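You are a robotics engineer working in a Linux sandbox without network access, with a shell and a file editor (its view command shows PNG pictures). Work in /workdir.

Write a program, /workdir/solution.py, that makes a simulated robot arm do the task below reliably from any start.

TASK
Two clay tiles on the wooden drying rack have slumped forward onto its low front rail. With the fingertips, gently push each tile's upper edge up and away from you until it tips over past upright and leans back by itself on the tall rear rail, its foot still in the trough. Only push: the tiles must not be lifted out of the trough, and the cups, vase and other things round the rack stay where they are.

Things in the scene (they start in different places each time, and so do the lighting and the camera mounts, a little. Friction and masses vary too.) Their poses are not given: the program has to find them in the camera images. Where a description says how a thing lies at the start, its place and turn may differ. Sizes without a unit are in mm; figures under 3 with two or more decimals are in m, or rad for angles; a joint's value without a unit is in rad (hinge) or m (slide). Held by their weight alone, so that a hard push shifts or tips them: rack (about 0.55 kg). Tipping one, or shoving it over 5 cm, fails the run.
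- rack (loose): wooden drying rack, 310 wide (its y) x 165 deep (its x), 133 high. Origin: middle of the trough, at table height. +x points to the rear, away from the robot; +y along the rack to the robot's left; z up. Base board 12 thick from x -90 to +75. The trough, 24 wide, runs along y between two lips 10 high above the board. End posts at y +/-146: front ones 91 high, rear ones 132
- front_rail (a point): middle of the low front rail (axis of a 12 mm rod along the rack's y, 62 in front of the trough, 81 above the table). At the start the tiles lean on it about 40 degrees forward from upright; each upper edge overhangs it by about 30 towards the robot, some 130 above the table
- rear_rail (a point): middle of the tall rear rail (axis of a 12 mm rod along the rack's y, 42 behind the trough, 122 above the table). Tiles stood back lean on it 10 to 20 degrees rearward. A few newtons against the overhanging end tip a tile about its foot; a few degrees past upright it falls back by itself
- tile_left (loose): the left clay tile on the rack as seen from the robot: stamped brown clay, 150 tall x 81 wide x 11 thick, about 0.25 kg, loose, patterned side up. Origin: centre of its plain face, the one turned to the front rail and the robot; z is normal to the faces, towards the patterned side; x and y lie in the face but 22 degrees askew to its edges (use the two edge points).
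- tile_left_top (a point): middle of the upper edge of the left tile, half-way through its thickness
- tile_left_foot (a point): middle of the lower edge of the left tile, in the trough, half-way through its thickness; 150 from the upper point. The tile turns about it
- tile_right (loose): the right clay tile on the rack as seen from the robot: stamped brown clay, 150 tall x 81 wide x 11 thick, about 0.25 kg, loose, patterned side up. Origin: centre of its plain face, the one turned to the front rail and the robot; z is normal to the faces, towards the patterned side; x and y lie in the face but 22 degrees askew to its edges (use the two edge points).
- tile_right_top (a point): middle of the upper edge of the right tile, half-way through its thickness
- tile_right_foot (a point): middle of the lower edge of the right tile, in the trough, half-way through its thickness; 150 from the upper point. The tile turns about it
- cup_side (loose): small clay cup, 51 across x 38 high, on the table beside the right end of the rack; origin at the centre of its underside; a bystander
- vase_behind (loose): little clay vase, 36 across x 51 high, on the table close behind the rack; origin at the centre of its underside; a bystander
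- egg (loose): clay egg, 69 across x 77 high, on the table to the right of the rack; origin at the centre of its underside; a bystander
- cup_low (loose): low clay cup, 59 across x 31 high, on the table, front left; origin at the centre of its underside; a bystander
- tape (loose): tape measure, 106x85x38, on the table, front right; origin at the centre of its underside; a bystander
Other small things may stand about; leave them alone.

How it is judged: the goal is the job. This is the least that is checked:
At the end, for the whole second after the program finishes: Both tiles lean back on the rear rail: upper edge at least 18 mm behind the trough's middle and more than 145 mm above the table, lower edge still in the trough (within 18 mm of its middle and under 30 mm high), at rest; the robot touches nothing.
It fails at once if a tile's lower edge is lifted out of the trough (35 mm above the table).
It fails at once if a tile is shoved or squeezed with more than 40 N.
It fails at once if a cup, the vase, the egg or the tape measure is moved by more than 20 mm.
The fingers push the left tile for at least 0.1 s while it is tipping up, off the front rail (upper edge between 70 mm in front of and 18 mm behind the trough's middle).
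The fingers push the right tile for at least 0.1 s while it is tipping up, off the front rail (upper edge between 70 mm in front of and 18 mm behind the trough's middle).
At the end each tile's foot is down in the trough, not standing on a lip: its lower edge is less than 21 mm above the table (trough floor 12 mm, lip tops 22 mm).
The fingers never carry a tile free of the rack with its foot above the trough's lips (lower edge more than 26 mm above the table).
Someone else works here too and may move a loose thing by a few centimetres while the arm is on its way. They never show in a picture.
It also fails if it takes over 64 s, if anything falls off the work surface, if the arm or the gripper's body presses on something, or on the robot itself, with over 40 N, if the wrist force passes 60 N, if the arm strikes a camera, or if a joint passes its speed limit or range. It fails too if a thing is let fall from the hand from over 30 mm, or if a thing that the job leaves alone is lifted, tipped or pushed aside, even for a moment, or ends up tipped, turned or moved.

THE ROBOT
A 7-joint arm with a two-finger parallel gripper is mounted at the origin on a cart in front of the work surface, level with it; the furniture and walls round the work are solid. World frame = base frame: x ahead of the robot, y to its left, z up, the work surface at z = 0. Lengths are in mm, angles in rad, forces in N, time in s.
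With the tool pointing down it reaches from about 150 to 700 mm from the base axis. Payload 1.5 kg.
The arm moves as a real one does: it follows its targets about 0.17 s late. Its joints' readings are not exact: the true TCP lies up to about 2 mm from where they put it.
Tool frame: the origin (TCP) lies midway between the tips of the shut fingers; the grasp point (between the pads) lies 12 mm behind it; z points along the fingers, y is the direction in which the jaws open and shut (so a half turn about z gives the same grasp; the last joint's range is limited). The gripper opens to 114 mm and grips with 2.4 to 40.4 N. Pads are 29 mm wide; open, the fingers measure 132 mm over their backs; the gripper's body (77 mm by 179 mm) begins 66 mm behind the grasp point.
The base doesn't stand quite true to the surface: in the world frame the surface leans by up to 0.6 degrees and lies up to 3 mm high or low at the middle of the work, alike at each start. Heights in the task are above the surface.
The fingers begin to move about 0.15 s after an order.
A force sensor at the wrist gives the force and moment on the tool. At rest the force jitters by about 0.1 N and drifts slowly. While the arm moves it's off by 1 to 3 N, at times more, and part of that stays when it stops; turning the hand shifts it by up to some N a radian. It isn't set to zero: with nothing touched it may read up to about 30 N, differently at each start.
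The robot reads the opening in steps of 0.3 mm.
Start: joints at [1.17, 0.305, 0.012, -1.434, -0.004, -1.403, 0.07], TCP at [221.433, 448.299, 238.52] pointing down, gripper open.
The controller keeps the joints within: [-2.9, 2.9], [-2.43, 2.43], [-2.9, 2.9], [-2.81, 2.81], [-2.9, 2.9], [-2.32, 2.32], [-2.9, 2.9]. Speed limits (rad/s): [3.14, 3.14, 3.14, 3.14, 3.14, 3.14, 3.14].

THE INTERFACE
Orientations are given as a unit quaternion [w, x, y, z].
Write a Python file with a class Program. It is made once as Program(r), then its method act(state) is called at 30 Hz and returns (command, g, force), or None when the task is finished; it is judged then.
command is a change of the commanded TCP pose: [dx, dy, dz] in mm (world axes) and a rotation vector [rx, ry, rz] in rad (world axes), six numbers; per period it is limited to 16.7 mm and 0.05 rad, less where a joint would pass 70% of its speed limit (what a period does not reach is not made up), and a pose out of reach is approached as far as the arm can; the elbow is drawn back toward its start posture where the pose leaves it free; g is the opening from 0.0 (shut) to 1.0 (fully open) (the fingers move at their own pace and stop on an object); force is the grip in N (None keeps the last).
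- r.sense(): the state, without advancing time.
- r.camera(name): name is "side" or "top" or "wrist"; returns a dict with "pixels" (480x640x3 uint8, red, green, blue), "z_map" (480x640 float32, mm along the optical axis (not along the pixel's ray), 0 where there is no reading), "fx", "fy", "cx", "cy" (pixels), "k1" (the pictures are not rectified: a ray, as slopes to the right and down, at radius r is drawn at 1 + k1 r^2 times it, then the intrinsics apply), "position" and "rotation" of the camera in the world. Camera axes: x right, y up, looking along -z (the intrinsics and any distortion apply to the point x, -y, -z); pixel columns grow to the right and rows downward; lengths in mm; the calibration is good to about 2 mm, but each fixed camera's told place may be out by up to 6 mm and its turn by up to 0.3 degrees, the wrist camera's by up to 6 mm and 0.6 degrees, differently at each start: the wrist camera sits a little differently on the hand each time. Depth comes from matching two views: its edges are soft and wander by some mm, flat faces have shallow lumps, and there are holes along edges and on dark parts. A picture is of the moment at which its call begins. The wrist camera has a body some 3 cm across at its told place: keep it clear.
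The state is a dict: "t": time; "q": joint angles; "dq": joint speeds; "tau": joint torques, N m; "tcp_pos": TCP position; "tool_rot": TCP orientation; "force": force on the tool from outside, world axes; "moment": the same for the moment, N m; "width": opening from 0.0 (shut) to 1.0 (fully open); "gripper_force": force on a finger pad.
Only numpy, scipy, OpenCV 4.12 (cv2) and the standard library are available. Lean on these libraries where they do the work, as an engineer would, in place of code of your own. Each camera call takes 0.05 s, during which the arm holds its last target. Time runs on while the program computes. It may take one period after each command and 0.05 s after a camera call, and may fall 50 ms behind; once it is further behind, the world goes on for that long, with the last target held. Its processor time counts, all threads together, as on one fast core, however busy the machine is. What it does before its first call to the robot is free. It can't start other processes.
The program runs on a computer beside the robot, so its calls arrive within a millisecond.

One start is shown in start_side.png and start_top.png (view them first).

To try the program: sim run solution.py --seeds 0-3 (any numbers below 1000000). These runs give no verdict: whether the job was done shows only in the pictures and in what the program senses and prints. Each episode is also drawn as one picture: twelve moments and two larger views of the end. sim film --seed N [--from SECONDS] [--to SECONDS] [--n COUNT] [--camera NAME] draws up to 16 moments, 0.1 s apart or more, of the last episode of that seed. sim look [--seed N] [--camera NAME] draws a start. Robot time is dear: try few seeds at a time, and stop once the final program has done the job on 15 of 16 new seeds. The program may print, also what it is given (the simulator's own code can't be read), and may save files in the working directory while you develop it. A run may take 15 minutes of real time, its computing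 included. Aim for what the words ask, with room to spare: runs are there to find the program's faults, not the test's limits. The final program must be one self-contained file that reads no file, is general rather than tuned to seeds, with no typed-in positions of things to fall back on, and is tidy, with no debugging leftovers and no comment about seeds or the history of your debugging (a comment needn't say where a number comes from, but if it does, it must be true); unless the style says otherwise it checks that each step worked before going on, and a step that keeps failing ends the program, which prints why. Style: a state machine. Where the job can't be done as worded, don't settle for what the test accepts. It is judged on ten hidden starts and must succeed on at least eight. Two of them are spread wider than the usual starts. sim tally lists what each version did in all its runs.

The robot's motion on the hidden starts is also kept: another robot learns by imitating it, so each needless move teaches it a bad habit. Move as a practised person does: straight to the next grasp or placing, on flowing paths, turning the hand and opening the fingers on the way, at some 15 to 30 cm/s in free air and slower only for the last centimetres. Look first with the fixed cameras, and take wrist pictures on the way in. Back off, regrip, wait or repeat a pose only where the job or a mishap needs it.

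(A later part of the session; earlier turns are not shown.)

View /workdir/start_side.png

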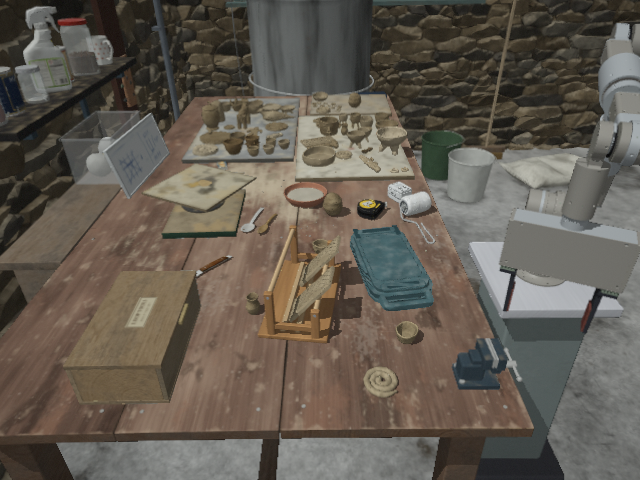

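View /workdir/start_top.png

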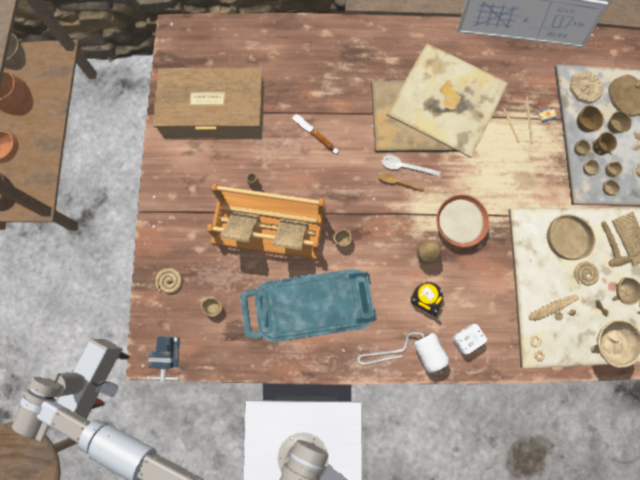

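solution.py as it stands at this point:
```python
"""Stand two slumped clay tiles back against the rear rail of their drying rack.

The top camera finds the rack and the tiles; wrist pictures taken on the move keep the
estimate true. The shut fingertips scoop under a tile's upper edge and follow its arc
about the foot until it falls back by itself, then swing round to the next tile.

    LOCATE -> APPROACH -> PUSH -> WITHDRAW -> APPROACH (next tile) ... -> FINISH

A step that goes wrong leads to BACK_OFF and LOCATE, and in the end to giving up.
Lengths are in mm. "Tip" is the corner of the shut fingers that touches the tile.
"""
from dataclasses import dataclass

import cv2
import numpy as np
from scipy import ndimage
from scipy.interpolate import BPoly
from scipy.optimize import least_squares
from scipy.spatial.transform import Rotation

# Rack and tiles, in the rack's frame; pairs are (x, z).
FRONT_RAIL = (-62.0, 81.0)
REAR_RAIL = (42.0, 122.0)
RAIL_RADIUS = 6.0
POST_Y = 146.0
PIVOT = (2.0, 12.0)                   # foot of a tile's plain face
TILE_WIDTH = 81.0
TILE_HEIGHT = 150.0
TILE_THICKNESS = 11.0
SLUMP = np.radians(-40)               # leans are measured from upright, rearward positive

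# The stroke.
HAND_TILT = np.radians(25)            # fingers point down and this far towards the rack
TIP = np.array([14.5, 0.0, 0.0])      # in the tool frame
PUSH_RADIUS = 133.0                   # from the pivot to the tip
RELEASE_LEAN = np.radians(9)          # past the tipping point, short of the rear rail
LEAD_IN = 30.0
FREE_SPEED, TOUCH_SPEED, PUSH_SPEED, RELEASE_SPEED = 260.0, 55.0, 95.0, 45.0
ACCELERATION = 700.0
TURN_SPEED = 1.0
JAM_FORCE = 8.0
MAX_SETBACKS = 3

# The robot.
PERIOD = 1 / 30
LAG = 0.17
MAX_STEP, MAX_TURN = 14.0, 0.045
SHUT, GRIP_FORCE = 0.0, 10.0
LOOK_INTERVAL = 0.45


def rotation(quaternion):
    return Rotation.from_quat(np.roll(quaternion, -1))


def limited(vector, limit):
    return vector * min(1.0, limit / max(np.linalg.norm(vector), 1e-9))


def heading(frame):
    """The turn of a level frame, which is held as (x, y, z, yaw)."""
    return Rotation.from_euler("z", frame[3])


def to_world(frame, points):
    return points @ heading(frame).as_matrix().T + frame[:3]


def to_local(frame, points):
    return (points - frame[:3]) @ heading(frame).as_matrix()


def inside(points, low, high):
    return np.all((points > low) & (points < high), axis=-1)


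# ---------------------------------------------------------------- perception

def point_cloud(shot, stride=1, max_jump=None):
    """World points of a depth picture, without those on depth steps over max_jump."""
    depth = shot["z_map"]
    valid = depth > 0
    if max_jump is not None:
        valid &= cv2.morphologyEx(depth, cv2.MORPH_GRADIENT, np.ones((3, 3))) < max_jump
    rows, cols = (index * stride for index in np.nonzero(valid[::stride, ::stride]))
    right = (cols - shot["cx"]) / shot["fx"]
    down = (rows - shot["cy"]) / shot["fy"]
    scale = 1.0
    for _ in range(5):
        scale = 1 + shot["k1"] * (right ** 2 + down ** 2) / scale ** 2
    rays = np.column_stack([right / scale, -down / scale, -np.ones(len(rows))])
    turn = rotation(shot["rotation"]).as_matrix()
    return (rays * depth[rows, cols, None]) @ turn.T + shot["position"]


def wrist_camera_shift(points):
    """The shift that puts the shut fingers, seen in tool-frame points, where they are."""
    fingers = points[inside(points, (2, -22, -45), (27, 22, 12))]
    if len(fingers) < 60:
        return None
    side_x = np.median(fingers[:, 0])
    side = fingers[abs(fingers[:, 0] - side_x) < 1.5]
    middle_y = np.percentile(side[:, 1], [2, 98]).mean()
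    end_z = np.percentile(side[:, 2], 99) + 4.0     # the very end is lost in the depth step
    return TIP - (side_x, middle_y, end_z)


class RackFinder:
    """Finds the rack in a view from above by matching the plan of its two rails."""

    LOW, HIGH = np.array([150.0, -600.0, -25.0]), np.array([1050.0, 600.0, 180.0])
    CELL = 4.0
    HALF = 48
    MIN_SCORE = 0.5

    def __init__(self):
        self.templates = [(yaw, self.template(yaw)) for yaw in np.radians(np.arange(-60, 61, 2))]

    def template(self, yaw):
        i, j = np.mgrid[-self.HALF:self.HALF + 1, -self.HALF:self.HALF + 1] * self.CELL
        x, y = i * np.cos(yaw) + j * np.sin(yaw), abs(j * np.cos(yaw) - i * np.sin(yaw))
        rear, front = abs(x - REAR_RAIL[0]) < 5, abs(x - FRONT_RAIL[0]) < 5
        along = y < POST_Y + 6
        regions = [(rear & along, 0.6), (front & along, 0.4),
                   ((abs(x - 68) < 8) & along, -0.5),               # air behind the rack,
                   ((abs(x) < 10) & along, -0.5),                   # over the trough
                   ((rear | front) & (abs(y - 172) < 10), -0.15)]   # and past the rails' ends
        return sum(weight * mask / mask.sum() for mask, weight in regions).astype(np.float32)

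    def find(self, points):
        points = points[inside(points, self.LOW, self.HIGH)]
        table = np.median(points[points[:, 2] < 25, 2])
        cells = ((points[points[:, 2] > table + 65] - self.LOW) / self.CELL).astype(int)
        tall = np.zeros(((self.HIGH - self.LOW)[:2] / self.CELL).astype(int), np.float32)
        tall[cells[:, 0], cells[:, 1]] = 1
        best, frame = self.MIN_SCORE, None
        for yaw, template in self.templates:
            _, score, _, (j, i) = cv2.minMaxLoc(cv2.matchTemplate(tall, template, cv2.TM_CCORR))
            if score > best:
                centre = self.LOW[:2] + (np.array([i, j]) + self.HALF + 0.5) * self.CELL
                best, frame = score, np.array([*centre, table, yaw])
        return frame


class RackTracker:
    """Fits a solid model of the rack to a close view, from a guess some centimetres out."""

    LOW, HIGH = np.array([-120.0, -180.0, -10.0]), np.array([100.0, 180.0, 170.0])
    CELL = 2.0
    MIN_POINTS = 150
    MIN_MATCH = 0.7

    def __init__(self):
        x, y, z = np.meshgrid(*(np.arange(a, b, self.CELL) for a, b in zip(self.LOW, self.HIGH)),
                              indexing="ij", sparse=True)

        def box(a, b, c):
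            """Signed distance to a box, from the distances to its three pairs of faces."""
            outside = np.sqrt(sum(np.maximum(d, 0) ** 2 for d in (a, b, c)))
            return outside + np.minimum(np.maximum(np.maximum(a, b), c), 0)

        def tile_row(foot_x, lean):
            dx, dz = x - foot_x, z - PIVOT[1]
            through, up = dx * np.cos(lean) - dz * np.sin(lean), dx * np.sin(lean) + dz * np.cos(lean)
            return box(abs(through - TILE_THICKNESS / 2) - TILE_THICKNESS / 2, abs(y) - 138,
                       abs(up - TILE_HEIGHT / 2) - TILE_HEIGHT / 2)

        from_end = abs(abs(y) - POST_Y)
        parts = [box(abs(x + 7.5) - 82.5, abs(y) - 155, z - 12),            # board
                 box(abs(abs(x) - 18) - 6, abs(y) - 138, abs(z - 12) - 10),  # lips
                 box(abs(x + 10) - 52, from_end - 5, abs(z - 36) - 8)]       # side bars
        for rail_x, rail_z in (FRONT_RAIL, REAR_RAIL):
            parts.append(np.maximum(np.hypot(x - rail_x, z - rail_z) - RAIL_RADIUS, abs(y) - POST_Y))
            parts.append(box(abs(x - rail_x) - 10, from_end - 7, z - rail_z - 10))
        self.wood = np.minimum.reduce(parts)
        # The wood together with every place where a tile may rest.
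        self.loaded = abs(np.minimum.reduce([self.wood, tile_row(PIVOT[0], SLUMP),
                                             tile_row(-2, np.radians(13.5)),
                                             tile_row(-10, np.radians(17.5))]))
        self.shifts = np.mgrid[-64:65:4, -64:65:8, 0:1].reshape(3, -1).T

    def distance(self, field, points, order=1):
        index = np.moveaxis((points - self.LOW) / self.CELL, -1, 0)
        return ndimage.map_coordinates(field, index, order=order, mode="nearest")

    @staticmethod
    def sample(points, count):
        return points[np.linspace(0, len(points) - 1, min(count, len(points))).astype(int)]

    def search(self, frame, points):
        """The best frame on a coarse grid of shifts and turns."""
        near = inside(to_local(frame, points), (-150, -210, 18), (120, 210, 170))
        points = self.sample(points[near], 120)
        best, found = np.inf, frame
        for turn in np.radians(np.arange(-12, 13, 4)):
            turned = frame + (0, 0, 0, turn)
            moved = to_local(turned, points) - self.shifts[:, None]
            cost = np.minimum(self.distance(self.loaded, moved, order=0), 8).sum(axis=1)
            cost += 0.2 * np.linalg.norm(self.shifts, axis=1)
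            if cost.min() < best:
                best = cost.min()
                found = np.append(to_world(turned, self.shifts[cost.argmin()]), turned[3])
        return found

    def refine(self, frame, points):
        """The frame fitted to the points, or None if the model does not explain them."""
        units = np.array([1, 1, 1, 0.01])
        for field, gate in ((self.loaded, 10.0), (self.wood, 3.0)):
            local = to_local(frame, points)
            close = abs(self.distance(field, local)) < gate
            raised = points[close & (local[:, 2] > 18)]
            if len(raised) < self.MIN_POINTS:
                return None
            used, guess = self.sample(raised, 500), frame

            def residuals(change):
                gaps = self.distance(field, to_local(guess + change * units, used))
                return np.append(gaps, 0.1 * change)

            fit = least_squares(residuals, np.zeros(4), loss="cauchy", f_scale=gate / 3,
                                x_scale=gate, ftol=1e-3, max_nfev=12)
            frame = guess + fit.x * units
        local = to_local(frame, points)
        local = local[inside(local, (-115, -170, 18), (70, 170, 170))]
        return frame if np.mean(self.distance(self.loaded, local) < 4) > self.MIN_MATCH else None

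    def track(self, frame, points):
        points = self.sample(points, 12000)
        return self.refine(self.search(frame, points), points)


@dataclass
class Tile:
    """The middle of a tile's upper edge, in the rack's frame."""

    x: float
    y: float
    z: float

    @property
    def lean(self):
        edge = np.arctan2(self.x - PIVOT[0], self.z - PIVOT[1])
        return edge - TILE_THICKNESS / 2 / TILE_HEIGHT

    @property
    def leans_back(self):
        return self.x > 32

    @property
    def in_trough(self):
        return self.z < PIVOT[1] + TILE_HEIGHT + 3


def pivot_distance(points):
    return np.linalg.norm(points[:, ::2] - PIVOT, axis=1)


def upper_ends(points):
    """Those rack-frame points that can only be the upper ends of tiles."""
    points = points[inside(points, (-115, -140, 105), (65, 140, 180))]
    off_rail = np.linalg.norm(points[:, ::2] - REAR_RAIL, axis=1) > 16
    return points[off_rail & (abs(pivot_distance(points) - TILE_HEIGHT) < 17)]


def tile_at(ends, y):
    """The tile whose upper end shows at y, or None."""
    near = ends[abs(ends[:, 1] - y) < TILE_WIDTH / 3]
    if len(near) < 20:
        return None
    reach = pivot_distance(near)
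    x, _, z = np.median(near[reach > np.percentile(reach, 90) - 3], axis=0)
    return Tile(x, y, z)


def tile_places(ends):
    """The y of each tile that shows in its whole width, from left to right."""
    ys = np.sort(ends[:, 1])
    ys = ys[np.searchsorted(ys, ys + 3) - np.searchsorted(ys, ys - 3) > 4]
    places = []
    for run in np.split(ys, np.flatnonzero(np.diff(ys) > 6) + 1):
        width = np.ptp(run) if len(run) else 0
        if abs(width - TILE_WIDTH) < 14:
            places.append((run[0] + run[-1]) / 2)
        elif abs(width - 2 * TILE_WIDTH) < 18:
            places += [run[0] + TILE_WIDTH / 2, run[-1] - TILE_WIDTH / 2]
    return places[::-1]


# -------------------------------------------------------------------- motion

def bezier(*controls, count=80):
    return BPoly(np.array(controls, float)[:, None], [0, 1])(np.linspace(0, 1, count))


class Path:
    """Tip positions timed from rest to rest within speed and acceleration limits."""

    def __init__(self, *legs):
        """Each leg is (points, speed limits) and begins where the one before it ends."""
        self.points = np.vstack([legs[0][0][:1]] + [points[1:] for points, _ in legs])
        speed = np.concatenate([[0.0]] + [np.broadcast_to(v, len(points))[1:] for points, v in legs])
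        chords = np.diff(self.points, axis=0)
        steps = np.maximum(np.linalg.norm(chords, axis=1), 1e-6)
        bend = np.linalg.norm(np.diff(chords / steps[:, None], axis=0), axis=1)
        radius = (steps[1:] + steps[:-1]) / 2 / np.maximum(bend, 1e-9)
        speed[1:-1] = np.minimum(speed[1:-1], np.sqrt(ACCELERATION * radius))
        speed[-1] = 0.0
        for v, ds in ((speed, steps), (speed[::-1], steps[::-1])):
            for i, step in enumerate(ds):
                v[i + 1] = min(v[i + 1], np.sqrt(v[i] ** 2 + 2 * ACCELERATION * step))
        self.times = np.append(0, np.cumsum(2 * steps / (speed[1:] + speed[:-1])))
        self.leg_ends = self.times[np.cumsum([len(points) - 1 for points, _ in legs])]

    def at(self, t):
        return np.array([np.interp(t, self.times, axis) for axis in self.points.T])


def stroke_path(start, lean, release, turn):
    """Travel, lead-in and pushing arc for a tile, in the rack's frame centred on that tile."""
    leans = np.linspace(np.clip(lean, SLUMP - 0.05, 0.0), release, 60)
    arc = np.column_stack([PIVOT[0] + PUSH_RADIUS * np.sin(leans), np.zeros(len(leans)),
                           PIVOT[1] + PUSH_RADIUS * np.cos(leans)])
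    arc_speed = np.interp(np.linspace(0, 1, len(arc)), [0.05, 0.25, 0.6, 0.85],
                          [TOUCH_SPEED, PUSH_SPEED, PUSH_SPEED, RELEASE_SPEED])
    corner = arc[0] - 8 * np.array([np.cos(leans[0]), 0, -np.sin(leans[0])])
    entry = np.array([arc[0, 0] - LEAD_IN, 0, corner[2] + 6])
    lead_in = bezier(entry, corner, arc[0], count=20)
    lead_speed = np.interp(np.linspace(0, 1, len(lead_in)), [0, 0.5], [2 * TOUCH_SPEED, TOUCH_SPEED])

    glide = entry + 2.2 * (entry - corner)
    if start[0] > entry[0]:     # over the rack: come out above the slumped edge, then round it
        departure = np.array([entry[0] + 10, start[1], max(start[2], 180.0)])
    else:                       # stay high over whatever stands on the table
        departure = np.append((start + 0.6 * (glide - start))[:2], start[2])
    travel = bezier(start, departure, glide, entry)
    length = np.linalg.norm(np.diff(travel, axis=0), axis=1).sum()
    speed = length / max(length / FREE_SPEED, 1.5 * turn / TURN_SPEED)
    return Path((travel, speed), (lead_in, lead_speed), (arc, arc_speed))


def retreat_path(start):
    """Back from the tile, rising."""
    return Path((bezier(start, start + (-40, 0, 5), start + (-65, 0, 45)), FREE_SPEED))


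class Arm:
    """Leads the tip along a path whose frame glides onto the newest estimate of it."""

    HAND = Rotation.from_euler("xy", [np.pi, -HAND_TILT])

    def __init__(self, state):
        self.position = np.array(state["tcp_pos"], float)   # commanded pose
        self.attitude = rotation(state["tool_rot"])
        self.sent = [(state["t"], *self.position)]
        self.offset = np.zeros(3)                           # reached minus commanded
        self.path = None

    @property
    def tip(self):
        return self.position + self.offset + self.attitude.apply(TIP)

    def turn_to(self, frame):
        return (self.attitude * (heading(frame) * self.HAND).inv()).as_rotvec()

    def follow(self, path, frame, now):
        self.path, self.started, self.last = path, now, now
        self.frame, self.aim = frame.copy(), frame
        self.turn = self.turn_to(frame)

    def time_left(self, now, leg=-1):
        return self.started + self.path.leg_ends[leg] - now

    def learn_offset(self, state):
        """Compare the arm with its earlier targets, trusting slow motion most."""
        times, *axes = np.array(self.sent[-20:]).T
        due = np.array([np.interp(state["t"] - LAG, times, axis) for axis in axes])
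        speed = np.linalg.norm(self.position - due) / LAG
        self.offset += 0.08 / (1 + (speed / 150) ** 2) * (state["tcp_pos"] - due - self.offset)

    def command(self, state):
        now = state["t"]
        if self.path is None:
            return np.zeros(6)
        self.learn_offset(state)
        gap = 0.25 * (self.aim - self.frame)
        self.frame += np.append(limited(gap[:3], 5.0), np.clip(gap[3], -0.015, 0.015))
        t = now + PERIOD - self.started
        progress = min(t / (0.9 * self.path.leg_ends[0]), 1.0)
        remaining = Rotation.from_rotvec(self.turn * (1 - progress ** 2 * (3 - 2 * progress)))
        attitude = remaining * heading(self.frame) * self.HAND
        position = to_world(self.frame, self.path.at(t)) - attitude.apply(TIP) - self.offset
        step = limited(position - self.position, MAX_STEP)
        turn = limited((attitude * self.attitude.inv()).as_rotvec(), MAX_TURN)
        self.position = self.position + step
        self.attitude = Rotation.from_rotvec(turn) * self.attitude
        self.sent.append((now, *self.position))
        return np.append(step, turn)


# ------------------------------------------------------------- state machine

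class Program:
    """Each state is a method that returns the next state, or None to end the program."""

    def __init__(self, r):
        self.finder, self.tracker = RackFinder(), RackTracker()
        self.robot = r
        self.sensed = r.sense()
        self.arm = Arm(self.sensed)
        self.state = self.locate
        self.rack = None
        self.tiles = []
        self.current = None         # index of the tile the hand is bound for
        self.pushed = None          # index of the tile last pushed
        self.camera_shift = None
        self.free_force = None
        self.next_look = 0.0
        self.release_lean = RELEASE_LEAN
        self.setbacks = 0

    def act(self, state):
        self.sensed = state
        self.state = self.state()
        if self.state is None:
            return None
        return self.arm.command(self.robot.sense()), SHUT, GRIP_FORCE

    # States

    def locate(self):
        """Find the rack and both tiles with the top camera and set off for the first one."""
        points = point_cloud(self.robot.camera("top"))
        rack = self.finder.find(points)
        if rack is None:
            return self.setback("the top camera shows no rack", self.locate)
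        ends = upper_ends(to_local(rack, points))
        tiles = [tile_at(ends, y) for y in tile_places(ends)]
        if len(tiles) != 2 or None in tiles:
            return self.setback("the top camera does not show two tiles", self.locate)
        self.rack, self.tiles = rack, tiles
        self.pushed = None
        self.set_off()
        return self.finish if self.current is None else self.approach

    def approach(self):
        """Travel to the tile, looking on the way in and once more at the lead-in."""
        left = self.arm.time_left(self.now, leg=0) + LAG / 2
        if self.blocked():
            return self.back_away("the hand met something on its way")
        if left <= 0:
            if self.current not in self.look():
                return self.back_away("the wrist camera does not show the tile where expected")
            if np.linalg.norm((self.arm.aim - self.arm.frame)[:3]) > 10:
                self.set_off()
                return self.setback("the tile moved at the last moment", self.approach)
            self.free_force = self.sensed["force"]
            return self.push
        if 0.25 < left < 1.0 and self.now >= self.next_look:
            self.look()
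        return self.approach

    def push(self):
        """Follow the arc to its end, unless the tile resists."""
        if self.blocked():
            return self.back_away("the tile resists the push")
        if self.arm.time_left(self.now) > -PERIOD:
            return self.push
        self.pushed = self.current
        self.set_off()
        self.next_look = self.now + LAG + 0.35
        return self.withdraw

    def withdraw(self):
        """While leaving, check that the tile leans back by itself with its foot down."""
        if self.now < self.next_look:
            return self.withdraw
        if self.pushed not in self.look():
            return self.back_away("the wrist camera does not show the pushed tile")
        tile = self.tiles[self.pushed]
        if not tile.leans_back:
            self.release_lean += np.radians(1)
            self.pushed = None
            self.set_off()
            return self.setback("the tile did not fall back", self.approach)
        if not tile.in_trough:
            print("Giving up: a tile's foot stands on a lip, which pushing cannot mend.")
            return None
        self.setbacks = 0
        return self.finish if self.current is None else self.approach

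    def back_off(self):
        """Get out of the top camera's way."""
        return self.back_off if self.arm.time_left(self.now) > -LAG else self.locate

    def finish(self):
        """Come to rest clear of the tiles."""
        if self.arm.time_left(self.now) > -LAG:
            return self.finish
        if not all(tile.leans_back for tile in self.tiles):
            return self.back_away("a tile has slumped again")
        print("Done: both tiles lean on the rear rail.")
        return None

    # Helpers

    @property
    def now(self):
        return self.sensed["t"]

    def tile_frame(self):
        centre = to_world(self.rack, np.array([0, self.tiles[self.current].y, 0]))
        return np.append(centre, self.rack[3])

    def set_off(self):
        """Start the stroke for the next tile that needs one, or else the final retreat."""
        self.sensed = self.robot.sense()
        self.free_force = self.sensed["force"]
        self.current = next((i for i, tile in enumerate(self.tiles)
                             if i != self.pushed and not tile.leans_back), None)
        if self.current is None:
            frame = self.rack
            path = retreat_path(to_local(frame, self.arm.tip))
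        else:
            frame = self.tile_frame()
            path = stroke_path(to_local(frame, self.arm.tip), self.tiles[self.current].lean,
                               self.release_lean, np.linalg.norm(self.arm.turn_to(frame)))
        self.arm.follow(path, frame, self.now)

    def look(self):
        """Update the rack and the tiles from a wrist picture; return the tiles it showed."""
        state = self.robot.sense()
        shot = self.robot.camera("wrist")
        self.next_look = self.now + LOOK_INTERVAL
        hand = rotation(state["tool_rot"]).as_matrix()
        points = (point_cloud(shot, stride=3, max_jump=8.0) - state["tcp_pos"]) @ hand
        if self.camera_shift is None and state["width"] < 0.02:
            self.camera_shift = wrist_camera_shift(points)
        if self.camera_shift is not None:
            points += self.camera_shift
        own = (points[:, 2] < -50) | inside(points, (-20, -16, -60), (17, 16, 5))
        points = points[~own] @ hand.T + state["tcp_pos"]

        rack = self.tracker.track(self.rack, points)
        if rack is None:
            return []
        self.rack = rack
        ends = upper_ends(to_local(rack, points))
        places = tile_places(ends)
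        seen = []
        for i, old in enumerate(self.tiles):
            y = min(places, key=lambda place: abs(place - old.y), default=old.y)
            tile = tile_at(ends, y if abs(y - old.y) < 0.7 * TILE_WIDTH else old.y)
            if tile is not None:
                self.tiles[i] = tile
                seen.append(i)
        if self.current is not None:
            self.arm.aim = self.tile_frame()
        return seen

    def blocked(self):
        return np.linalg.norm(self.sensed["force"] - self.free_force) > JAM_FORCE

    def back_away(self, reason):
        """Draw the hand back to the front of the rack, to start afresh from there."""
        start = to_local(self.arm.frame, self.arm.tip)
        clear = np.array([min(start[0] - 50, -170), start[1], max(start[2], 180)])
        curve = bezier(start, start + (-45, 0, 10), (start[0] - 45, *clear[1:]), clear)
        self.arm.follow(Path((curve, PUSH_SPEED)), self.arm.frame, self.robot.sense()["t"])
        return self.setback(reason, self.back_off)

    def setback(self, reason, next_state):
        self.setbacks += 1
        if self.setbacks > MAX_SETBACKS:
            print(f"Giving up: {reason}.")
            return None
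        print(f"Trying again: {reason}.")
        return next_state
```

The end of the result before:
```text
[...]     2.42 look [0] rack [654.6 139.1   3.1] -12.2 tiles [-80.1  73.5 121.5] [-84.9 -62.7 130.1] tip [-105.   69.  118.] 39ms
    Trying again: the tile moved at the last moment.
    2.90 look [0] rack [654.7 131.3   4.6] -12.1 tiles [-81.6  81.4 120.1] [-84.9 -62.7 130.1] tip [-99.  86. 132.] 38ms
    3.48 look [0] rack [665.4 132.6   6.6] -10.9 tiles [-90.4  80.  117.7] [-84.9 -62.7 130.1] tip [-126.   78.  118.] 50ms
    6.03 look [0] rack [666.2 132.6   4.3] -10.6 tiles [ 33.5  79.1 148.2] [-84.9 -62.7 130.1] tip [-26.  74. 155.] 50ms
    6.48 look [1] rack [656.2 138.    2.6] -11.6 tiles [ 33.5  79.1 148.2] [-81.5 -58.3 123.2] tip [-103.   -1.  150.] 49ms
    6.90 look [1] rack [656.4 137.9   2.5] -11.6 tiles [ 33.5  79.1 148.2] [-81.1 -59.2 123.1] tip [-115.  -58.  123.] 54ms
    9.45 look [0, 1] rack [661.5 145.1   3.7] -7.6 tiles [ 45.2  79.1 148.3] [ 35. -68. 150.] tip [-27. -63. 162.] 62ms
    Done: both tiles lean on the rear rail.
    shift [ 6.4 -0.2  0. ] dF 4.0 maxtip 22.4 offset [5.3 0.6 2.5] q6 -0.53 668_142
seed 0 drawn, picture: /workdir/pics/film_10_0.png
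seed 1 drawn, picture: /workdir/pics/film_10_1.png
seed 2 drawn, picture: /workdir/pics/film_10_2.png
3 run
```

```bash
cd /workdir; python3 - <<'E'
s=open('solution.py').read()
s=s.replace('''        points = self.sample(points, 12000)
        return self.refine''','''        """The rack's frame, or None; its height starts from the lowest surface round it."""
        points = self.sample(points, 12000)
        points = points[inside(to_local(frame, points), (-200, -240, -25), (160, 240, 190))]
        if len(points) < self.MIN_POINTS:
            return None
        heights = points[:, 2]
        table = np.median(heights[heights < np.percentile(heights, 4) + 6])
        frame = np.array([frame[0], frame[1], table, frame[3]])
        return self.refine''')
open('solution.py','w').write(s)
E
cat > rep.py <<'E'
import pickle,glob,time,sys,numpy as np
from solution import *
np.set_printoptions(suppress=True,precision=1)
class R:
    def sense(s): return s.st
    def camera(s,n): return s.c
r=R();p=None
for f in sys.argv[1:]:
    log,shots=pickle.load(open(f,'rb'));r.st=shots[0][1];p=Program(r);print(f)
    for n,r.st,r.c in shots:
        p.sensed=r.st;t=time.process_time();x=p.locate().__name__ if n=='top' else p.look()
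        print(' %.2f'%r.st['t'],x,p.rack[:3],'%.1f'%np.degrees(p.rack[3]),*[np.array([t.x,t.y,t.z]) for t in p.tiles],int(1e3*(time.process_time()-t)))
E
python3 rep.py d/r_*; cat > lag.py <<'E'
import pickle,glob,numpy as np
from solution import *
np.set_printoptions(suppress=True,precision=1,linewidth=200)
log,_=pickle.load(open('d/r_656_170.pk','rb'))
t=np.array([l[0]['t'] for l in log]);m=np.array([l[0]['tcp_pos'] for l in log]);c=np.array([l[2] for l in log]);ts=np.r_[t[1:]-1/30,t[-1]]
for lag in np.arange(.15,.25,.01):
    e=m-np.array([np.interp(t-lag,ts,a) for a in c.T]).T;print(round(lag,2),e[20:].mean(0),e[20:].std(0))
e=m-np.array([np.interp(t-.19,ts,a) for a in c.T]).T
for i in range(2,len(t)-1,4): print('%.2f'%t[i],log[i][1],e[i],log[i][3],'v %.0f'%(np.linalg.norm(m[i+1]-m[i])/(t[i+1]-t[i])),log[i][0]['force']-log[0][0]['force'],to_local(log[-1][4],m[i]+rotation(log[i][0]['tool_rot']).apply(TIP)))
for f in glob.glob('d/p_*'):
    d=pickle.load(open(f,'rb'));P=(point_cloud(d['wrist'],1,8)-d['st']['tcp_pos'])@rotation(d['st']['tool_rot']).as_matrix();k=P[inside(P,(-30,40,-35),(30,80,-10))];print(np.percentile(k[:,0],[1,99]))
E
python3 lag.py
```

```text
d/r_656_170.pk
 0.00 approach [656.  170.   -2.8] 16.0 [-87.9  64.9 127.8] [-88.8 -82.4 130.8] 260
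 1.07 [] [650.7 161.1  -7.7] 15.5 [-87.9  64.9 127.8] [-88.8 -82.4 130.8] 96
 1.52 [0] [657.  159.3  -7.7] 15.3 [-87.2  64.5 131.7] [-88.8 -82.4 130.8] 126
 2.07 [0] [657.3 159.6  -6.6] 15.4 [-86.9  62.5 131.4] [-88.8 -82.4 130.8] 143
 4.65 [0] [657.8 160.5  -6.4] 15.4 [ 36.6  63.3 158.9] [-88.8 -82.4 130.8] 53
 5.13 [1] [657.5 160.4  -6.2] 15.5 [ 36.6  63.3 158.9] [-87.1 -82.9 131.6] 41
 5.55 [1] [668.3 118.4  -6.3] 19.5 [ 36.6  63.3 158.9] [-89.2 -34.  131.8] 34
 8.13 [0, 1] [657.9 160.3  -5.7] 15.7 [ 36.7  63.3 158.6] [ 36.6 -82.  159. ] 33
d/r_668_142.pk
 0.00 approach [668.  142.    4.4] -12.0 [-87.2  71.1 126. ] [-84.9 -62.7 130.1] 259
 1.42 [] [668.  142.    4.4] -12.0 [-87.2  71.1 126. ] [-84.9 -62.7 130.1] 48
 1.87 [0] [661.7 136.7  -5.6] -12.1 [-88.1  74.4 129.7] [-84.9 -62.7 130.1] 127
 2.42 [0] [662.1 137.2  -5.7] -12.2 [-87.7  74.2 130.3] [-84.9 -62.7 130.1] 144
 2.90 [0] [662.  137.7  -5.9] -12.2 [-87.1  73.5 130.6] [-84.9 -62.7 130.1] 89
 3.48 [0] [662.  137.2  -5.8] -12.2 [-87.5  74.1 130.3] [-84.9 -62.7 130.1] 39
 6.03 [0, 1] [662.6 138.4  -6.2] -12.1 [ 36.4  75.2 158.8] [-84.8 -62.7 132.8] 45
 6.48 [1] [663.  136.9  -6.1] -12.1 [ 36.4  75.2 158.8] [-87.6 -59.2 132. ] 47
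 6.90 [1] [663.7 136.2  -5.7] -12.3 [ 36.4  75.2 158.8] [-87.8 -59.9 131.3] 45
 9.45 [0, 1] [664.  137.8  -5.8] -12.2 [ 35.8  75.2 157.9] [ 36.2 -58.6 159.5] 46
d/r_676_6.pk
 0.00 approach [676.    6.    4.7] -14.0 [-86.   78.5 129.2] [-86.9 -51.6 129.4] 253
 1.52 [] [676.    6.    4.7] -14.0 [-86.   78.5 129.2] [-86.9 -51.6 129.4] 31
 1.97 [0] [672.6   3.8  -6.6] -13.8 [-87.8  83.4 130.3] [-86.9 -51.6 129.4] 126
 2.52 [0] [672.9   4.7  -6. ] -13.9 [-87.4  80.3 131.2] [-86.9 -51.6 129.4] 128
 5.07 [0, 1] [673.5   5.2  -6.1] -13.6 [ 36.3  80.5 159.2] [-87.7 -51.6 132. ] 113
 5.52 [1] [672.7   4.9  -5.9] -13.9 [ 36.3  80.5 159.2] [-87.6 -49.7 131.3] 34
 5.93 [1] [672.6   4.7  -5.4] -13.9 [ 36.3  80.5 159.2] [-87.6 -50.6 131.3] 35
 8.52 [0, 1] [672.9   5.2  -5.1] -13.7 [ 36.6  76.  158.8] [ 36.7 -50.  159.1] 37
0.15 [1.6 0.9 4.2] [4.8 4.2 2.5]
0.16 [2.  0.5 4.2] [3.9 3.4 2. ]
0.17 [2.5 0.2 4.1] [3.1 2.7 1.5]
0.18 [ 2.9 -0.2  4.1] [2.3 2.2 1.2]
0.19 [ 3.4 -0.6  4. ] [1.8 1.9 1. ]
0.2 [ 3.8 -1.   4. ] [1.7 1.9 1. ]
0.21 [ 4.3 -1.4  3.9] [2.  2.3 1.3]
0.22 [ 4.7 -1.7  3.8] [2.6 2.9 1.7]
0.23 [ 5.2 -2.1  3.8] [3.5 3.6 2.2]
0.24 [ 5.7 -2.5  3.7] [4.3 4.3 2.7]
0.17 approach [-3.2  3.3 -0.1] [-0.  0. -0.] v 7 [-0.4  0.5 -0.6] [-336.4  407.6  239.7]
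0.30 approach [0.3 1.1 0.2] [-0.2  0.5 -0. ] v 93 [-0.7  0.6 -0.3] [-333.4  404.1  240.1]
0.43 approach [ 3.5 -1.1  1.7] [-0.1  0.6  0.2] v 178 [-0.6  0.5 -0.4] [-324.8  389.   241.5]
0.57 approach [ 3.8 -1.4  2.4] [0.1 0.7 0.4] v 249 [0.6 1.7 1. ] [-312.2  364.2  240.9]
0.70 approach [ 2.9 -1.7  2.7] [0.  0.9 0.7] v 250 [ 0.2  0.3 -1.6] [-297.7  333.5  237.8]
0.83 approach [ 2.7 -1.6  2.8] [-0.1  1.   1.1] v 252 [-1.3 -0.1 -0.1] [-282.1  303.1  232.7]
0.97 approach [ 2.6 -1.7  2.8] [-0.1  1.1  1.4] v 253 [ 0.4  0.4 -0.7] [-266.4  272.8  225.8]
1.15 approach [ 2.  -1.9  2.8] [-0.2  1.2  1.7] v 236 [-1.8 -0.8 -2.4] [-245.1  231.9  213.7]
1.28 approach [ 3.4 -3.1  1.7] [-0.3  1.1  2. ] v 270 [-0.3  0.7  0.5] [-231.2  205.4  203.3]
1.42 approach [ 2.4 -1.6  4.1] [-0.4  1.3  2.4] v 288 [ 0.  -0.4 -0.6] [-216.2  171.1  188.5]
1.60 approach [ 2.7 -2.6  5.2] [-0.4  1.2  3. ] v 207 [-0.5  1.3 -2.5] [-194.4  131.5  169.2]
1.73 approach [3.6 0.2 4.4] [-0.5  1.2  3.4] v 334 [-2.1  2.8 -1.1] [-177.4  112.7  155.4]
1.87 approach [-1.1 -4.4  3.5] [-0.9  1.1  3.8] v 276 [-0.5 -1.3  1.8] [-156.1   80.3  134.4]
2.00 approach [-1.8 -4.3  4.5] [-1.6  0.4  4.2] v 187 [-0.4 -0.3 -1.3] [-133.    63.5  120.1]
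2.18 push [-1.6 -6.1  4.5] [-2.2 -1.2  4.4] v 108 [-0.4  0.4 -1.1] [-108.8   57.9  111.5]
2.32 push [ 1.5 -3.4  5. ] [-1.9 -2.1  4.5] v 86 [ 0.2  0.5 -0.3] [-94.2  59.9 110.8]
2.45 push [ 2.4 -1.8  4.7] [-1.1 -2.3  4.5] v 36 [-0.7 -0.2 -0.6] [-84.7  61.5 111.2]
2.58 push [ 2.  -1.5  3.9] [-0.6 -2.2  4.3] v 66 [-2.1 -0.  -0.3] [-79.1  62.1 113.5]
2.72 push [ 3.4 -0.9  4.2] [ 0.1 -2.   4. ] v 66 [-1.5 -0.8 -0.5] [-72.1  62.4 118.7]
2.85 push [ 3.9 -0.4  4. ] [ 0.8 -1.7  3.8] v 77 [-0.8 -0.3 -1.3] [-64.6  62.7 124. ]
2.98 push [ 4.1 -0.2  4. ] [ 1.2 -1.4  3.7] v 89 [-1.6 -0.1 -1.5] [-54.9  62.7 129.9]
3.12 push [ 4.1 -0.2  4. ] [ 1.5 -1.3  3.6] v 94 [-0.5 -0.3 -1.1] [-44.   62.6 135.2]
3.25 push [ 4.2 -0.2  4.2] [ 1.7 -1.1  3.6] v 94 [-0.5  0.7 -1.8] [-32.2  62.4 139.6]
3.38 push [ 4.2 -0.2  4.3] [ 1.9 -1.   3.6] v 87 [-1.  -0.6 -1. ] [-20.3  62.2 142.7]
3.52 push [ 3.9 -0.6  4.3] [ 2.  -1.   3.8] v 70 [-1.6  0.2 -0.6] [ -9.7  61.8 144.3]
3.65 push [ 3.7 -0.8  4.3] [ 2.2 -1.   3.9] v 55 [-0.7  0.  -1.4] [ -1.2  61.6 144.7]
3.78 push [ 3.6 -0.7  4.1] [ 2.3 -1.   4. ] v 41 [-0.6  0.6 -0.7] [  5.6  61.6 144.5]
3.92 push [ 3.8 -0.7  4.2] [ 2.5 -1.   4. ] v 45 [-1.4  0.4 -0.9] [ 11.7  61.7 144.1]
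4.05 push [ 3.8 -0.6  4.1] [ 2.6 -1.   4.1] v 41 [-0.8  0.6 -0.6] [ 17.6  61.8 143.5]
4.18 withdraw [ 3.1 -0.8  4.2] [ 2.6 -0.9  4.1] v 8 [-0.4  0.  -0.7] [ 21.8  61.7 142.8]
4.32 withdraw [ 3.9 -0.5  3.8] [ 2.8 -0.9  4.1] v 44 [ 0.4  0.4 -0.5] [ 21.9  61.8 142.7]
4.45 withdraw [ 2.  -1.1  2.3] [ 3.1 -0.8  3.8] v 137 [-0.5  0.1 -0.4] [ 11.1  61.4 143.6]
4.58 withdraw [2.  0.4 2.5] [ 3.3 -0.6  3.5] v 216 [ 0.1 -0.3  0.3] [-10.9  60.  149. ]
4.77 approach [6.4 4.  3. ] [4.  0.2 3.4] v 177 [-0.5 -0.3 -0.4] [-49.1  46.5 154.9]
4.90 approach [2.9 1.5 2.9] [4.4 1.  3.4] v 302 [-1.4  0.6 -0.5] [-76.9  29.1 154.2]
5.03 approach [6.3 3.  3.5] [4.8 1.7 3.5] v 285 [-1.7 -0.   0.3] [-102.6    1.2  149.9]
5.22 approach [6.9 1.6 3.9] [5.2 2.4 3.7] v 255 [-1.   0.9 -1.3] [-125.6  -40.8  138.1]
5.35 approach [7.  0.1 7.6] [5.3 2.7 4.5] v 162 [-0.8 -1.6 -0. ] [-129.6  -67.   131.5]
5.48 approach [ 3.1 -0.9  5.3] [4.8 2.4 5.1] v 120 [-1.4 -0.3 -0.9] [-127.3  -81.8  120.5]
5.67 push [1.9 1.8 5.5] [3.8 1.8 5.3] v 101 [-0.7 -0.6 -0.8] [-108.5  -82.2  113.7]
5.80 push [2.9 2.7 5.1] [3.1 2.  5.3] v 71 [-0.4 -0.1 -0.8] [-96.7 -81.5 111.9]
5.93 push [3.4 0.  4.9] [2.8 1.7 5.2] v 59 [-0.7  0.2 -1. ] [-88.7 -85.  111.9]
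6.07 push [ 2.2 -2.1  3.8] [2.6 0.7 4.9] v 60 [-2.7 -0.3  0.3] [-83.5 -87.  114.2]
6.20 push [ 3.7 -2.8  4.2] [ 2.5 -0.2  4.4] v 78 [-2.8  0.4  0.2] [-75.9 -87.4 119.3]
6.33 push [ 4.5 -2.5  4.6] [ 2.6 -0.9  4.2] v 88 [-2.3 -0.6 -0.9] [-66.8 -86.6 125.3]
6.47 push [ 4.6 -1.8  4.4] [ 2.7 -1.3  4.1] v 93 [-1.3 -0.7 -1.1] [-56.  -85.2 131.1]
6.60 push [ 4.4 -1.2  4.2] [ 2.7 -1.5  4. ] v 96 [-1.2 -0.5 -1.2] [-44.4 -84.  136.1]
6.73 push [ 4.3 -0.4  4.1] [ 2.7 -1.4  3.9] v 97 [-1.4 -1.4 -0.2] [-32.3 -83.1 140.1]
6.87 push [4.1 0.3 4.1] [ 2.6 -1.2  3.8] v 89 [-0.2  0.4 -0.8] [-19.9 -82.3 143. ]
7.00 push [3.7 1.4 4.2] [ 2.5 -0.7  3.8] v 70 [-0.8 -0.  -0.6] [ -9.1 -81.3 144.6]
7.13 push [3.4 1.2 4.1] [ 2.5 -0.2  3.9] v 55 [-1.2  0.7  0.1] [ -0.7 -81.8 145. ]
7.27 push [3.5 0.2 4.1] [ 2.5 -0.1  4. ] v 41 [-0.8 -0.6 -0.7] [  5.9 -83.4 144.9]
7.40 push [ 3.7 -0.2  4.1] [ 2.5 -0.1  4. ] v 45 [-0.8 -0.4 -0.5] [ 12.  -84.2 144.6]
7.53 push [ 3.7 -0.6  4.2] [ 2.6 -0.3  4.1] v 38 [-0.9 -0.1 -0.8] [ 17.8 -84.6 144. ]
7.67 withdraw [ 2.9 -0.8  4.2] [ 2.6 -0.5  4.1] v 10 [-0.5 -0.5 -0.7] [ 21.6 -84.4 143.3]
7.80 withdraw [ 3.7 -0.9  4.1] [ 2.8 -0.6  4.1] v 48 [0.4 0.1 0.3] [ 22.  -84.5 143.2]
7.93 withdraw [ 2.1 -0.7  2.6] [ 3.1 -0.6  3.8] v 140 [-0.2 -0.6 -0.5] [ 10.7 -83.7 143.6]
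8.07 withdraw [3.5 1.4 4.2] [ 3.4 -0.3  3.6] v 197 [-1.8  1.8 -1.1] [ -8.6 -81.9 154.2]
8.25 finish [8.1 1.3 2.4] [4.7 0.3 3. ] v 117 [-1.4 -0.1 -0.3] [-30.8 -83.2 176.4]
8.38 finish [6.5 0.7 2.1] [5.5 0.5 2.3] v 56 [-1.1 -0.1  0.5] [-39.8 -83.5 185.8]
[-17.8   8.4]
[-15.2  11. ]
[-9.3 16.9]
[-12.7  13.5]
[-16.1  10.1]
[-11.7  14.9]
```

```bash
cd /workdir; python3 - <<'E'
s=open('solution.py').read()
a=s.index('    def refine(self');b=s.index('@dataclass\nclass Tile')
s=s[:a]+'''    def refine(self, frame, points, field, gate):
        """The frame that best fits the points lying within the gate of the model."""
        close = abs(self.distance(field, to_local(frame, points))) < gate
        used = points[close][:400]
        units = np.array([1, 1, 1, 0.01])

        def residuals(change):
            gaps = self.distance(field, to_local(frame + change * units, used))
            return np.append(gaps, 0.1 * change)

        fit = least_squares(residuals, np.zeros(4), loss="soft_l1", f_scale=gate / 5,
                            x_scale=gate, ftol=1e-3, max_nfev=10)
        return frame + fit.x * units

    def misfit(self, frame, points):
        return np.minimum(abs(self.distance(self.loaded, to_local(frame, points))), 8).mean()

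    def track(self, frame, points):
        """The rack's frame, or None if the model does not explain the view."""
        points = points[self.random.permutation(len(points))[:12000]]
        points = points[inside(to_local(frame, points), (-165, -220, -25), (140, 220, 180))]
        if len(points) < self.MIN_POINTS:
            return None
        heights = points[:, 2]
        table = np.median(heights[heights < np.percentile(heights, 4) + 6])
        points = points[heights > table + 18][:3000]
        if len(points) < self.MIN_POINTS:
            return None
        frame = np.array([frame[0], frame[1], table, frame[3]])
        stayed, moved = (self.refine(guess, points, self.loaded, 12.0)
                         for guess in (frame, self.search(frame, points[:120])))
        has_moved = self.misfit(moved, points) < self.misfit(stayed, points) - 0.1
        frame = self.refine(moved if has_moved else stayed, points, self.wood, 3.0)
        local = to_local(frame, points)
        matches = abs(self.distance(self.loaded, local[inside(local, self.LOW, self.HIGH)])) < 4
        return frame if matches.sum() > max(self.MIN_POINTS, self.MIN_MATCH * len(matches)) else None


'''+s[b:]
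a=s.index('    @staticmethod\n    def sample');b=s.index('    def search')
s=s[:a]+s[b:]
s=s.replace('''        near = inside(to_local(frame, points), (-150, -210, 18), (120, 210, 170))
        points = self.sample(points[near], 120)
''','')
s=s.replace("np.minimum(self.distance(self.loaded, moved, order=0), 8)","np.minimum(abs(self.distance(self.loaded, moved, order=0)), 8)")
s=s.replace('''abs(np.minimum.reduce([self.wood, tile_row(PIVOT[0], SLUMP),
                                             tile_row(-2, np.radians(13.5)),
                                             tile_row(-10, np.radians(17.5))]))''','''np.minimum.reduce([self.wood, tile_row(PIVOT[0], SLUMP),
                                         tile_row(-2, np.radians(13.5))])
        self.random = np.random.default_rng(0)''')
s=s.replace("cost += 0.2 *","cost += 0.1 *")
s=s.replace("LAG = 0.17","LAG = 0.195                           # from sending a target to the arm being there")
s=s.replace("= 260.0, 55.0","= 240.0, 55.0").replace("= 14.0, 0.045","= 11.0, 0.045").replace("0.25 < left < 1.0","0.25 < left < 0.65").replace("self.arm.time_left(self.now) > -PERIOD","self.arm.time_left(self.now) > 0")
s=s.replace("self.path, self.started, self.last = path, now, now","self.path, self.started = path, now")
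open('solution.py','w').write(s)
E
cat > stress.py <<'E'
import pickle,glob,time,sys,copy,numpy as np
from solution import *
np.set_printoptions(suppress=True,precision=1,linewidth=160)
class R:
    def sense(s): return s.st
    def camera(s,n): return s.c
r=R();g=np.random.default_rng(1)
for f in sys.argv[1:]:
    log,shots=pickle.load(open(f,'rb'));r.st=shots[0][1];p=Program(r);print(f)
    for n,r.st,r.c in shots:
        p.sensed=r.st
        if n=='top': p.locate();continue
        t=time.process_time();seen=p.look();t=time.process_time()-t
        if not seen: continue
        rk,tl=p.rack.copy(),copy.deepcopy(p.tiles);i=min(seen,key=lambda i:abs(tl[i].y-to_local(rk,r.st['tcp_pos'])[1]));E=[];lost=0
        for k in range(20):
            p.rack=rk+g.uniform(-1,1,4)*[45,45,10,.17];p.tiles=copy.deepcopy(tl)
            if i not in p.look(): lost+=1;continue
            E.append(np.r_[to_local(rk,to_world(p.rack,np.array([0,p.tiles[i].y,0])))-[0,tl[i].y,0],np.degrees(p.rack[3]-rk[3]),to_local(rk,p.rack[:3])[1]])
        p.rack,p.tiles=rk,tl
        print(' %.2f'%r.st['t'],seen,rk[:3],'%.1f'%np.degrees(rk[3]),'lost',lost,'max err',np.abs(E).max(0),int(t*1e3))
E
OMP_NUM_THREADS=1 python3 stress.py d/r_*
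```

```text
d/r_656_170.pk
 1.52 [0] [657.1 159.2  -7.6] 15.3 lost 0 max err [0.4 0.4 0.2 0.3 3.6] 32
 2.07 [0] [657.5 159.7  -6.6] 15.5 lost 0 max err [0.3 0.2 0.1 0.1 0.3] 39
 4.65 [0] [658.  160.4  -6.4] 15.4 lost 0 max err [0.4 0.1 0.2 0.2 0.3] 49
 5.13 [1] [657.5 160.3  -6.3] 15.5 lost 0 max err [0.2 5.7 0.1 3.8 1.1] 48
 5.55 [1] [657.5 159.8  -5.9] 15.4 lost 0 max err [ 0.4  0.3  0.1  0.2 44.7] 48
 8.13 [0, 1] [657.8 160.3  -5.8] 15.7 lost 0 max err [ 0.2  0.1  0.1  0.2 41.4] 38
d/r_668_142.pk
 1.87 [0] [661.7 137.   -5.8] -12.1 lost 0 max err [0.1 0.1 0.3 0.1 3.8] 33
 2.42 [0] [662.1 137.3  -5.6] -12.2 lost 0 max err [0.2 0.2 0.4 0.1 0.2] 31
 2.90 [0] [662.2 138.1  -6. ] -12.1 lost 0 max err [0.2 0.2 0.3 0.1 0.8] 44
 3.48 [0] [662.  137.1  -6.1] -12.2 lost 0 max err [0.2 0.2 0.3 0.1 0.2] 34
 6.03 [0, 1] [662.7 138.7  -6.3] -12.2 lost 0 max err [0.3 0.1 0.2 0.2 0.5] 32
 6.48 [1] [663.  137.1  -6.1] -12.1 lost 0 max err [0.3 0.2 0.3 0.1 0.3] 29
 6.90 [1] [663.5 136.2  -5.8] -12.2 lost 0 max err [0.3 0.2 0.2 0.1 0.2] 36
 9.45 [0, 1] [663.4 137.8  -5.9] -11.8 lost 0 max err [0.4 0.2 0.2 0.4 0.2] 36
d/r_676_6.pk
 1.97 [0] [673.2   6.   -6.6] -13.8 lost 0 max err [0.2 0.2 0.2 0.1 2.3] 34
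 2.52 [0] [672.8   4.7  -6. ] -13.9 lost 0 max err [0.1 0.2 0.2 0.1 0.4] 26
 5.07 [0, 1] [673.4   5.2  -6.1] -13.6 lost 0 max err [0.2 0.1 0.1 0.1 0.4] 24
 5.52 [1] [672.7   5.   -5.8] -13.8 lost 0 max err [0.3 0.2 0.2 0.2 0.2] 30
 5.93 [1] [672.5   4.8  -5.5] -13.8 lost 0 max err [0.1 0.1 0.2 0.1 0.2] 27
 8.52 [0, 1] [672.8   5.2  -5.2] -13.6 lost 0 max err [0.3 0.1 0.1 0.2 0.2] 31
```

```bash
cd /workdir; rm d/r_*; cat solution.py dbg_tail.py > dbg.py; sim run dbg.py --seeds 2-7
```

```text
seed 2: ran (10.05 s)
  peaks (forces smoothed over 0.04 s; joint_speed as a share of its limit): {'wrist_N': 2.23, 'joint_speed': 0.29}
  printed:
    0.05 top rack [668.  142.    4.4] -12.0 tiles [-87.2  71.1 126. ] [-84.9 -62.7 130.1]
    1.78 look [0] rack [661.8 137.5  -5.2] -12.1 tiles [-88.   73.7 129.8] [-84.9 -62.7 130.1] tip [-230.  111.  182.] 41ms
    2.43 look [0] rack [661.9 137.   -5.7] -12.1 tiles [-87.4  74.1 130.6] [-84.9 -62.7 130.1] tip [-120.   68.  118.] 34ms
    5.02 look [0] rack [662.6 138.   -6. ] -12.2 tiles [ 36.1  74.  159. ] [-84.9 -62.7 130.1] tip [-33.  65. 154.] 46ms
    5.47 look [1] rack [662.5 136.7  -5.7] -12.3 tiles [ 36.1  74.  159. ] [-86.9 -59.6 131.8] tip [-113.    3.  147.] 37ms
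    5.92 look [1] rack [663.4 136.1  -5.3] -12.2 tiles [ 36.1  74.  159. ] [-87.6 -60.  131.3] tip [-115.  -60.  120.] 42ms
    8.43 look [0, 1] rack [663.3 137.8  -5.5] -11.8 tiles [ 37.   74.  157.9] [ 36.4 -60.  159.6] tip [-24. -59. 168.] 44ms
    Done: both tiles lean on the rear rail.
    shift [ 6.5 -0.1 -0.3] dF 2.8 maxtip 20.6 offset [4.4 0.7 3.6] q6 -0.52 668_142
seed 3: ran (10.38 s)
  peaks (forces smoothed over 0.04 s; joint_speed as a share of its limit): {'wrist_N': 2.21, 'joint_speed': 0.37}
  printed:
    0.05 top rack [660.  -30.    1.2] 4.0 tiles [-87.9  60.6 129.7] [-86.  -87.4 130.4]
    2.08 look [0] rack [659.1 -32.2  -5.2] 3.8 tiles [-87.2  60.6 131. ] [-86.  -87.4 130.4] tip [-210.  166.  181.] 43ms
    2.73 look [0] rack [659.6 -31.5  -4.1] 4.0 tiles [-87.2  62.5 131.1] [-86.  -87.4 130.4] tip [-125.   62.  118.] 44ms
    5.32 look [0] rack [660.5 -31.   -3.9] 3.9 tiles [ 36.   62.4 158.9] [-86.  -87.4 130.4] tip [-31.  56. 154.] 42ms
    5.77 look [1] rack [659.8 -31.1  -3.6] 3.9 tiles [ 36.   62.4 158.9] [-87.3 -80.  131.4] tip [-109.  -18.  148.] 38ms
    6.25 look [1] rack [659.8 -31.6  -3.2] 4.0 tiles [ 36.   62.4 158.9] [-87.1 -79.8 131.4] tip [-116.  -80.  119.] 38ms
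    8.77 look [0, 1] rack [660.5 -30.9  -3.1] 4.1 tiles [ 36.6  62.4 158.8] [ 36.3 -79.9 158.9] tip [-23. -80. 167.] 41ms
    Done: both tiles lean on the rear rail.
    shift [1.5 0.4 1.8] dF 4.5 maxtip 20.8 offset [ 4.9 -0.1  3.5] q6 -0.46 660_-30
seed 4: ran (10.15 s)
  peaks (forces smoothed over 0.04 s; joint_speed as a share of its limit): {'wrist_N': 2.3, 'joint_speed': 0.27}
  printed:
    0.05 top rack [656.   66.   -8.6] -12.0 tiles [-87.8  53.6 128.4] [-87.7 -71.9 127.4]
    1.82 look [0] rack [658.4  58.4  -5.2] -11.4 tiles [-90.9  53.6 128.1] [-87.7 -71.9 127.4] tip [-239.  119.  176.] 44ms
    2.47 look [0] rack [657.5  57.1  -5.8] -11.8 tiles [-87.2  61.4 131. ] [-87.7 -71.9 127.4] tip [-120.   50.  119.] 51ms
    5.05 look [0, 1] rack [657.9  57.2  -5.8] -12.0 tiles [ 35.9  61.  159. ] [-83.2 -71.9 132.9] tip [-33.  54. 153.] 40ms
    5.50 look [1] rack [657.7  57.1  -5.5] -11.9 tiles [ 35.9  61.  159. ] [-87.6 -63.7 131.9] tip [-114.   -8.  146.] 46ms
    5.95 look [1] rack [657.6  56.8  -5.1] -11.9 tiles [ 35.9  61.  159. ] [-87.3 -64.1 131.3] tip [-118.  -65.  117.] 45ms
    8.53 look [0, 1] rack [657.5  57.3  -5.2] -11.6 tiles [ 36.8  58.  158.3] [ 36.6 -63.9 159.6] tip [-23. -63. 168.] 46ms
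    Done: both tiles lean on the rear rail.
    shift [ 0.4  0.5 -4.2] dF 3.7 maxtip 20.9 offset [4.7 0.5 3.6] q6 -0.45 656_66
seed 5: ran (9.95 s)
  peaks (forces smoothed over 0.04 s; joint_speed as a share of its limit): {'wrist_N': 1.69, 'joint_speed': 0.25}
  printed:
    0.05 top rack [664.   82.   -2.7] -6.0 tiles [-87.2  60.3 127.6] [-86.8 -48.9 128.3]
    1.72 look [0] rack [662.7  80.3  -5.3] -5.9 tiles [-89.2  60.3 129.2] [-86.8 -48.9 128.3] tip [-236.  132.  184.] 45ms
    2.37 look [0, 1] rack [662.9  79.1  -5.4] -5.9 tiles [-87.7  61.2 130.8] [-87.1 -48.9 131.6] tip [-123.   57.  119.] 46ms
    4.95 look [0, 1] rack [663.7  80.4  -5.6] -5.8 tiles [ 35.9  60.8 159.2] [-82.3 -48.9 132.8] tip [-33.  54. 154.] 49ms
    5.40 look [1] rack [663.4  79.   -5.3] -5.9 tiles [ 35.9  60.8 159.2] [-87.2 -47.1 131.4] tip [-116.   -1.  144.] 41ms
    5.78 look [1] rack [663.9  78.9  -5. ] -6.0 tiles [ 35.9  60.8 159.2] [-87.6 -48.  131.3] tip [-117.  -48.  120.] 38ms
    8.33 look [0, 1] rack [664.3  80.3  -5.1] -5.7 tiles [ 36.2  60.7 158.4] [ 36.3 -47.9 159.5] tip [-23. -48. 168.] 47ms
    Done: both tiles lean on the rear rail.
    shift [-2.3 -1.1 -2. ] dF 3.1 maxtip 21.0 offset [4.6 0.6 3.5] q6 -0.46 664_82
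seed 6: ran (10.2 s, 0.05 s of it while the program computed)
  peaks (forces smoothed over 0.04 s; joint_speed as a share of its limit): {'wrist_N': 2.29, 'joint_speed': 0.27}
  printed:
    Trying again: the top camera does not show two tiles.
    Trying again: the top camera does not show two tiles.
    0.27 top rack [664.  150.    3.5] -2.0 tiles [-89.7  69.9 127.3] [-89.6 -81.1 128.2]
    1.77 look [0] rack [661.2 149.8  -7.6] -2.6 tiles [-87.7  70.8 130.7] [-89.6 -81.1 128.2] tip [-237.  129.  193.] 33ms
    2.42 look [0] rack [661.6 148.2  -6.5] -2.7 tiles [-87.2  70.4 130.9] [-89.6 -81.1 128.2] tip [-125.   67.  118.] 35ms
    5.03 look [0] rack [662.2 148.5  -6.4] -2.7 tiles [ 36.3  70.2 158.7] [-89.6 -81.1 128.2] tip [-32.  62. 153.] 47ms
    5.48 look [1] rack [661.7 148.4  -6.4] -2.7 tiles [ 36.3  70.2 158.7] [-86.9 -81.1 131.8] tip [-111.   -2.  148.] 39ms
    5.97 look [1] rack [661.8 148.2  -6.1] -2.7 tiles [ 36.3  70.2 158.7] [-87.1 -79.6 131.5] tip [-120.  -81.  118.] 36ms
    8.58 look [0, 1] rack [662.3 148.8  -5.8] -2.4 tiles [ 36.5  70.2 158.5] [ 36.2 -79.2 159.1] tip [-24. -79. 167.] 39ms
    Done: both tiles lean on the rear rail.
    shift [ 2.1 -1.3  5.3] dF 3.5 maxtip 21.0 offset [4.5 0.7 3.4] q6 -0.45 664_150
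seed 7: ran (10.02 s)
  peaks (forces smoothed over 0.04 s; joint_speed as a share of its limit): {'wrist_N': 1.53, 'joint_speed': 0.28}
  printed:
    0.05 top rack [644.  94.  -1.] -8.0 tiles [-89.1  82.2 129.1] [-90.3 -62.5 131.2]
    1.68 look [0] rack [639.7  97.3  -6.5] -7.3 tiles [-87.9  80.8 130.4] [-90.3 -62.5 131.2] tip [-229.  139.  185.] 34ms
    2.33 look [0] rack [640.   96.9  -5.9] -7.3 tiles [-86.9  79.  130.5] [-90.3 -62.5 131.2] tip [-123.   76.  118.] 49ms
    4.92 look [0] rack [640.3  96.8  -5.8] -7.5 tiles [ 36.6  79.7 158.3] [-90.3 -62.5 131.2] tip [-33.  71. 153.] 38ms
    5.37 look [1] rack [640.   96.6  -6. ] -7.4 tiles [ 36.6  79.7 158.3] [-86.8 -64.  132.2] tip [-112.    7.  147.] 43ms
    5.82 look [1] rack [640.1  96.5  -5.9] -7.5 tiles [ 36.6  79.7 158.3] [-86.7 -67.2 131.8] tip [-119.  -63.  119.] 40ms
    8.40 look [0, 1] rack [640.   96.8  -5.3] -6.9 tiles [ 37.2  79.7 157.4] [ 36.7 -66.6 159. ] tip [-23. -66. 167.] 45ms
    Done: both tiles lean on the rear rail.
    shift [1.9 2.2 2.6] dF 3.4 maxtip 20.8 offset [4.6 0.6 3.7] q6 -0.44 644_94
seed 2 drawn, picture: /workdir/pics/film_16_2.png
seed 3 drawn, picture: /workdir/pics/film_16_3.png
seed 4 drawn, picture: /workdir/pics/film_16_4.png
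seed 5 drawn, picture: /workdir/pics/film_16_5.png
seed 6 drawn, picture: /workdir/pics/film_16_6.png
seed 7 drawn, picture: /workdir/pics/film_16_7.png
6 run
```

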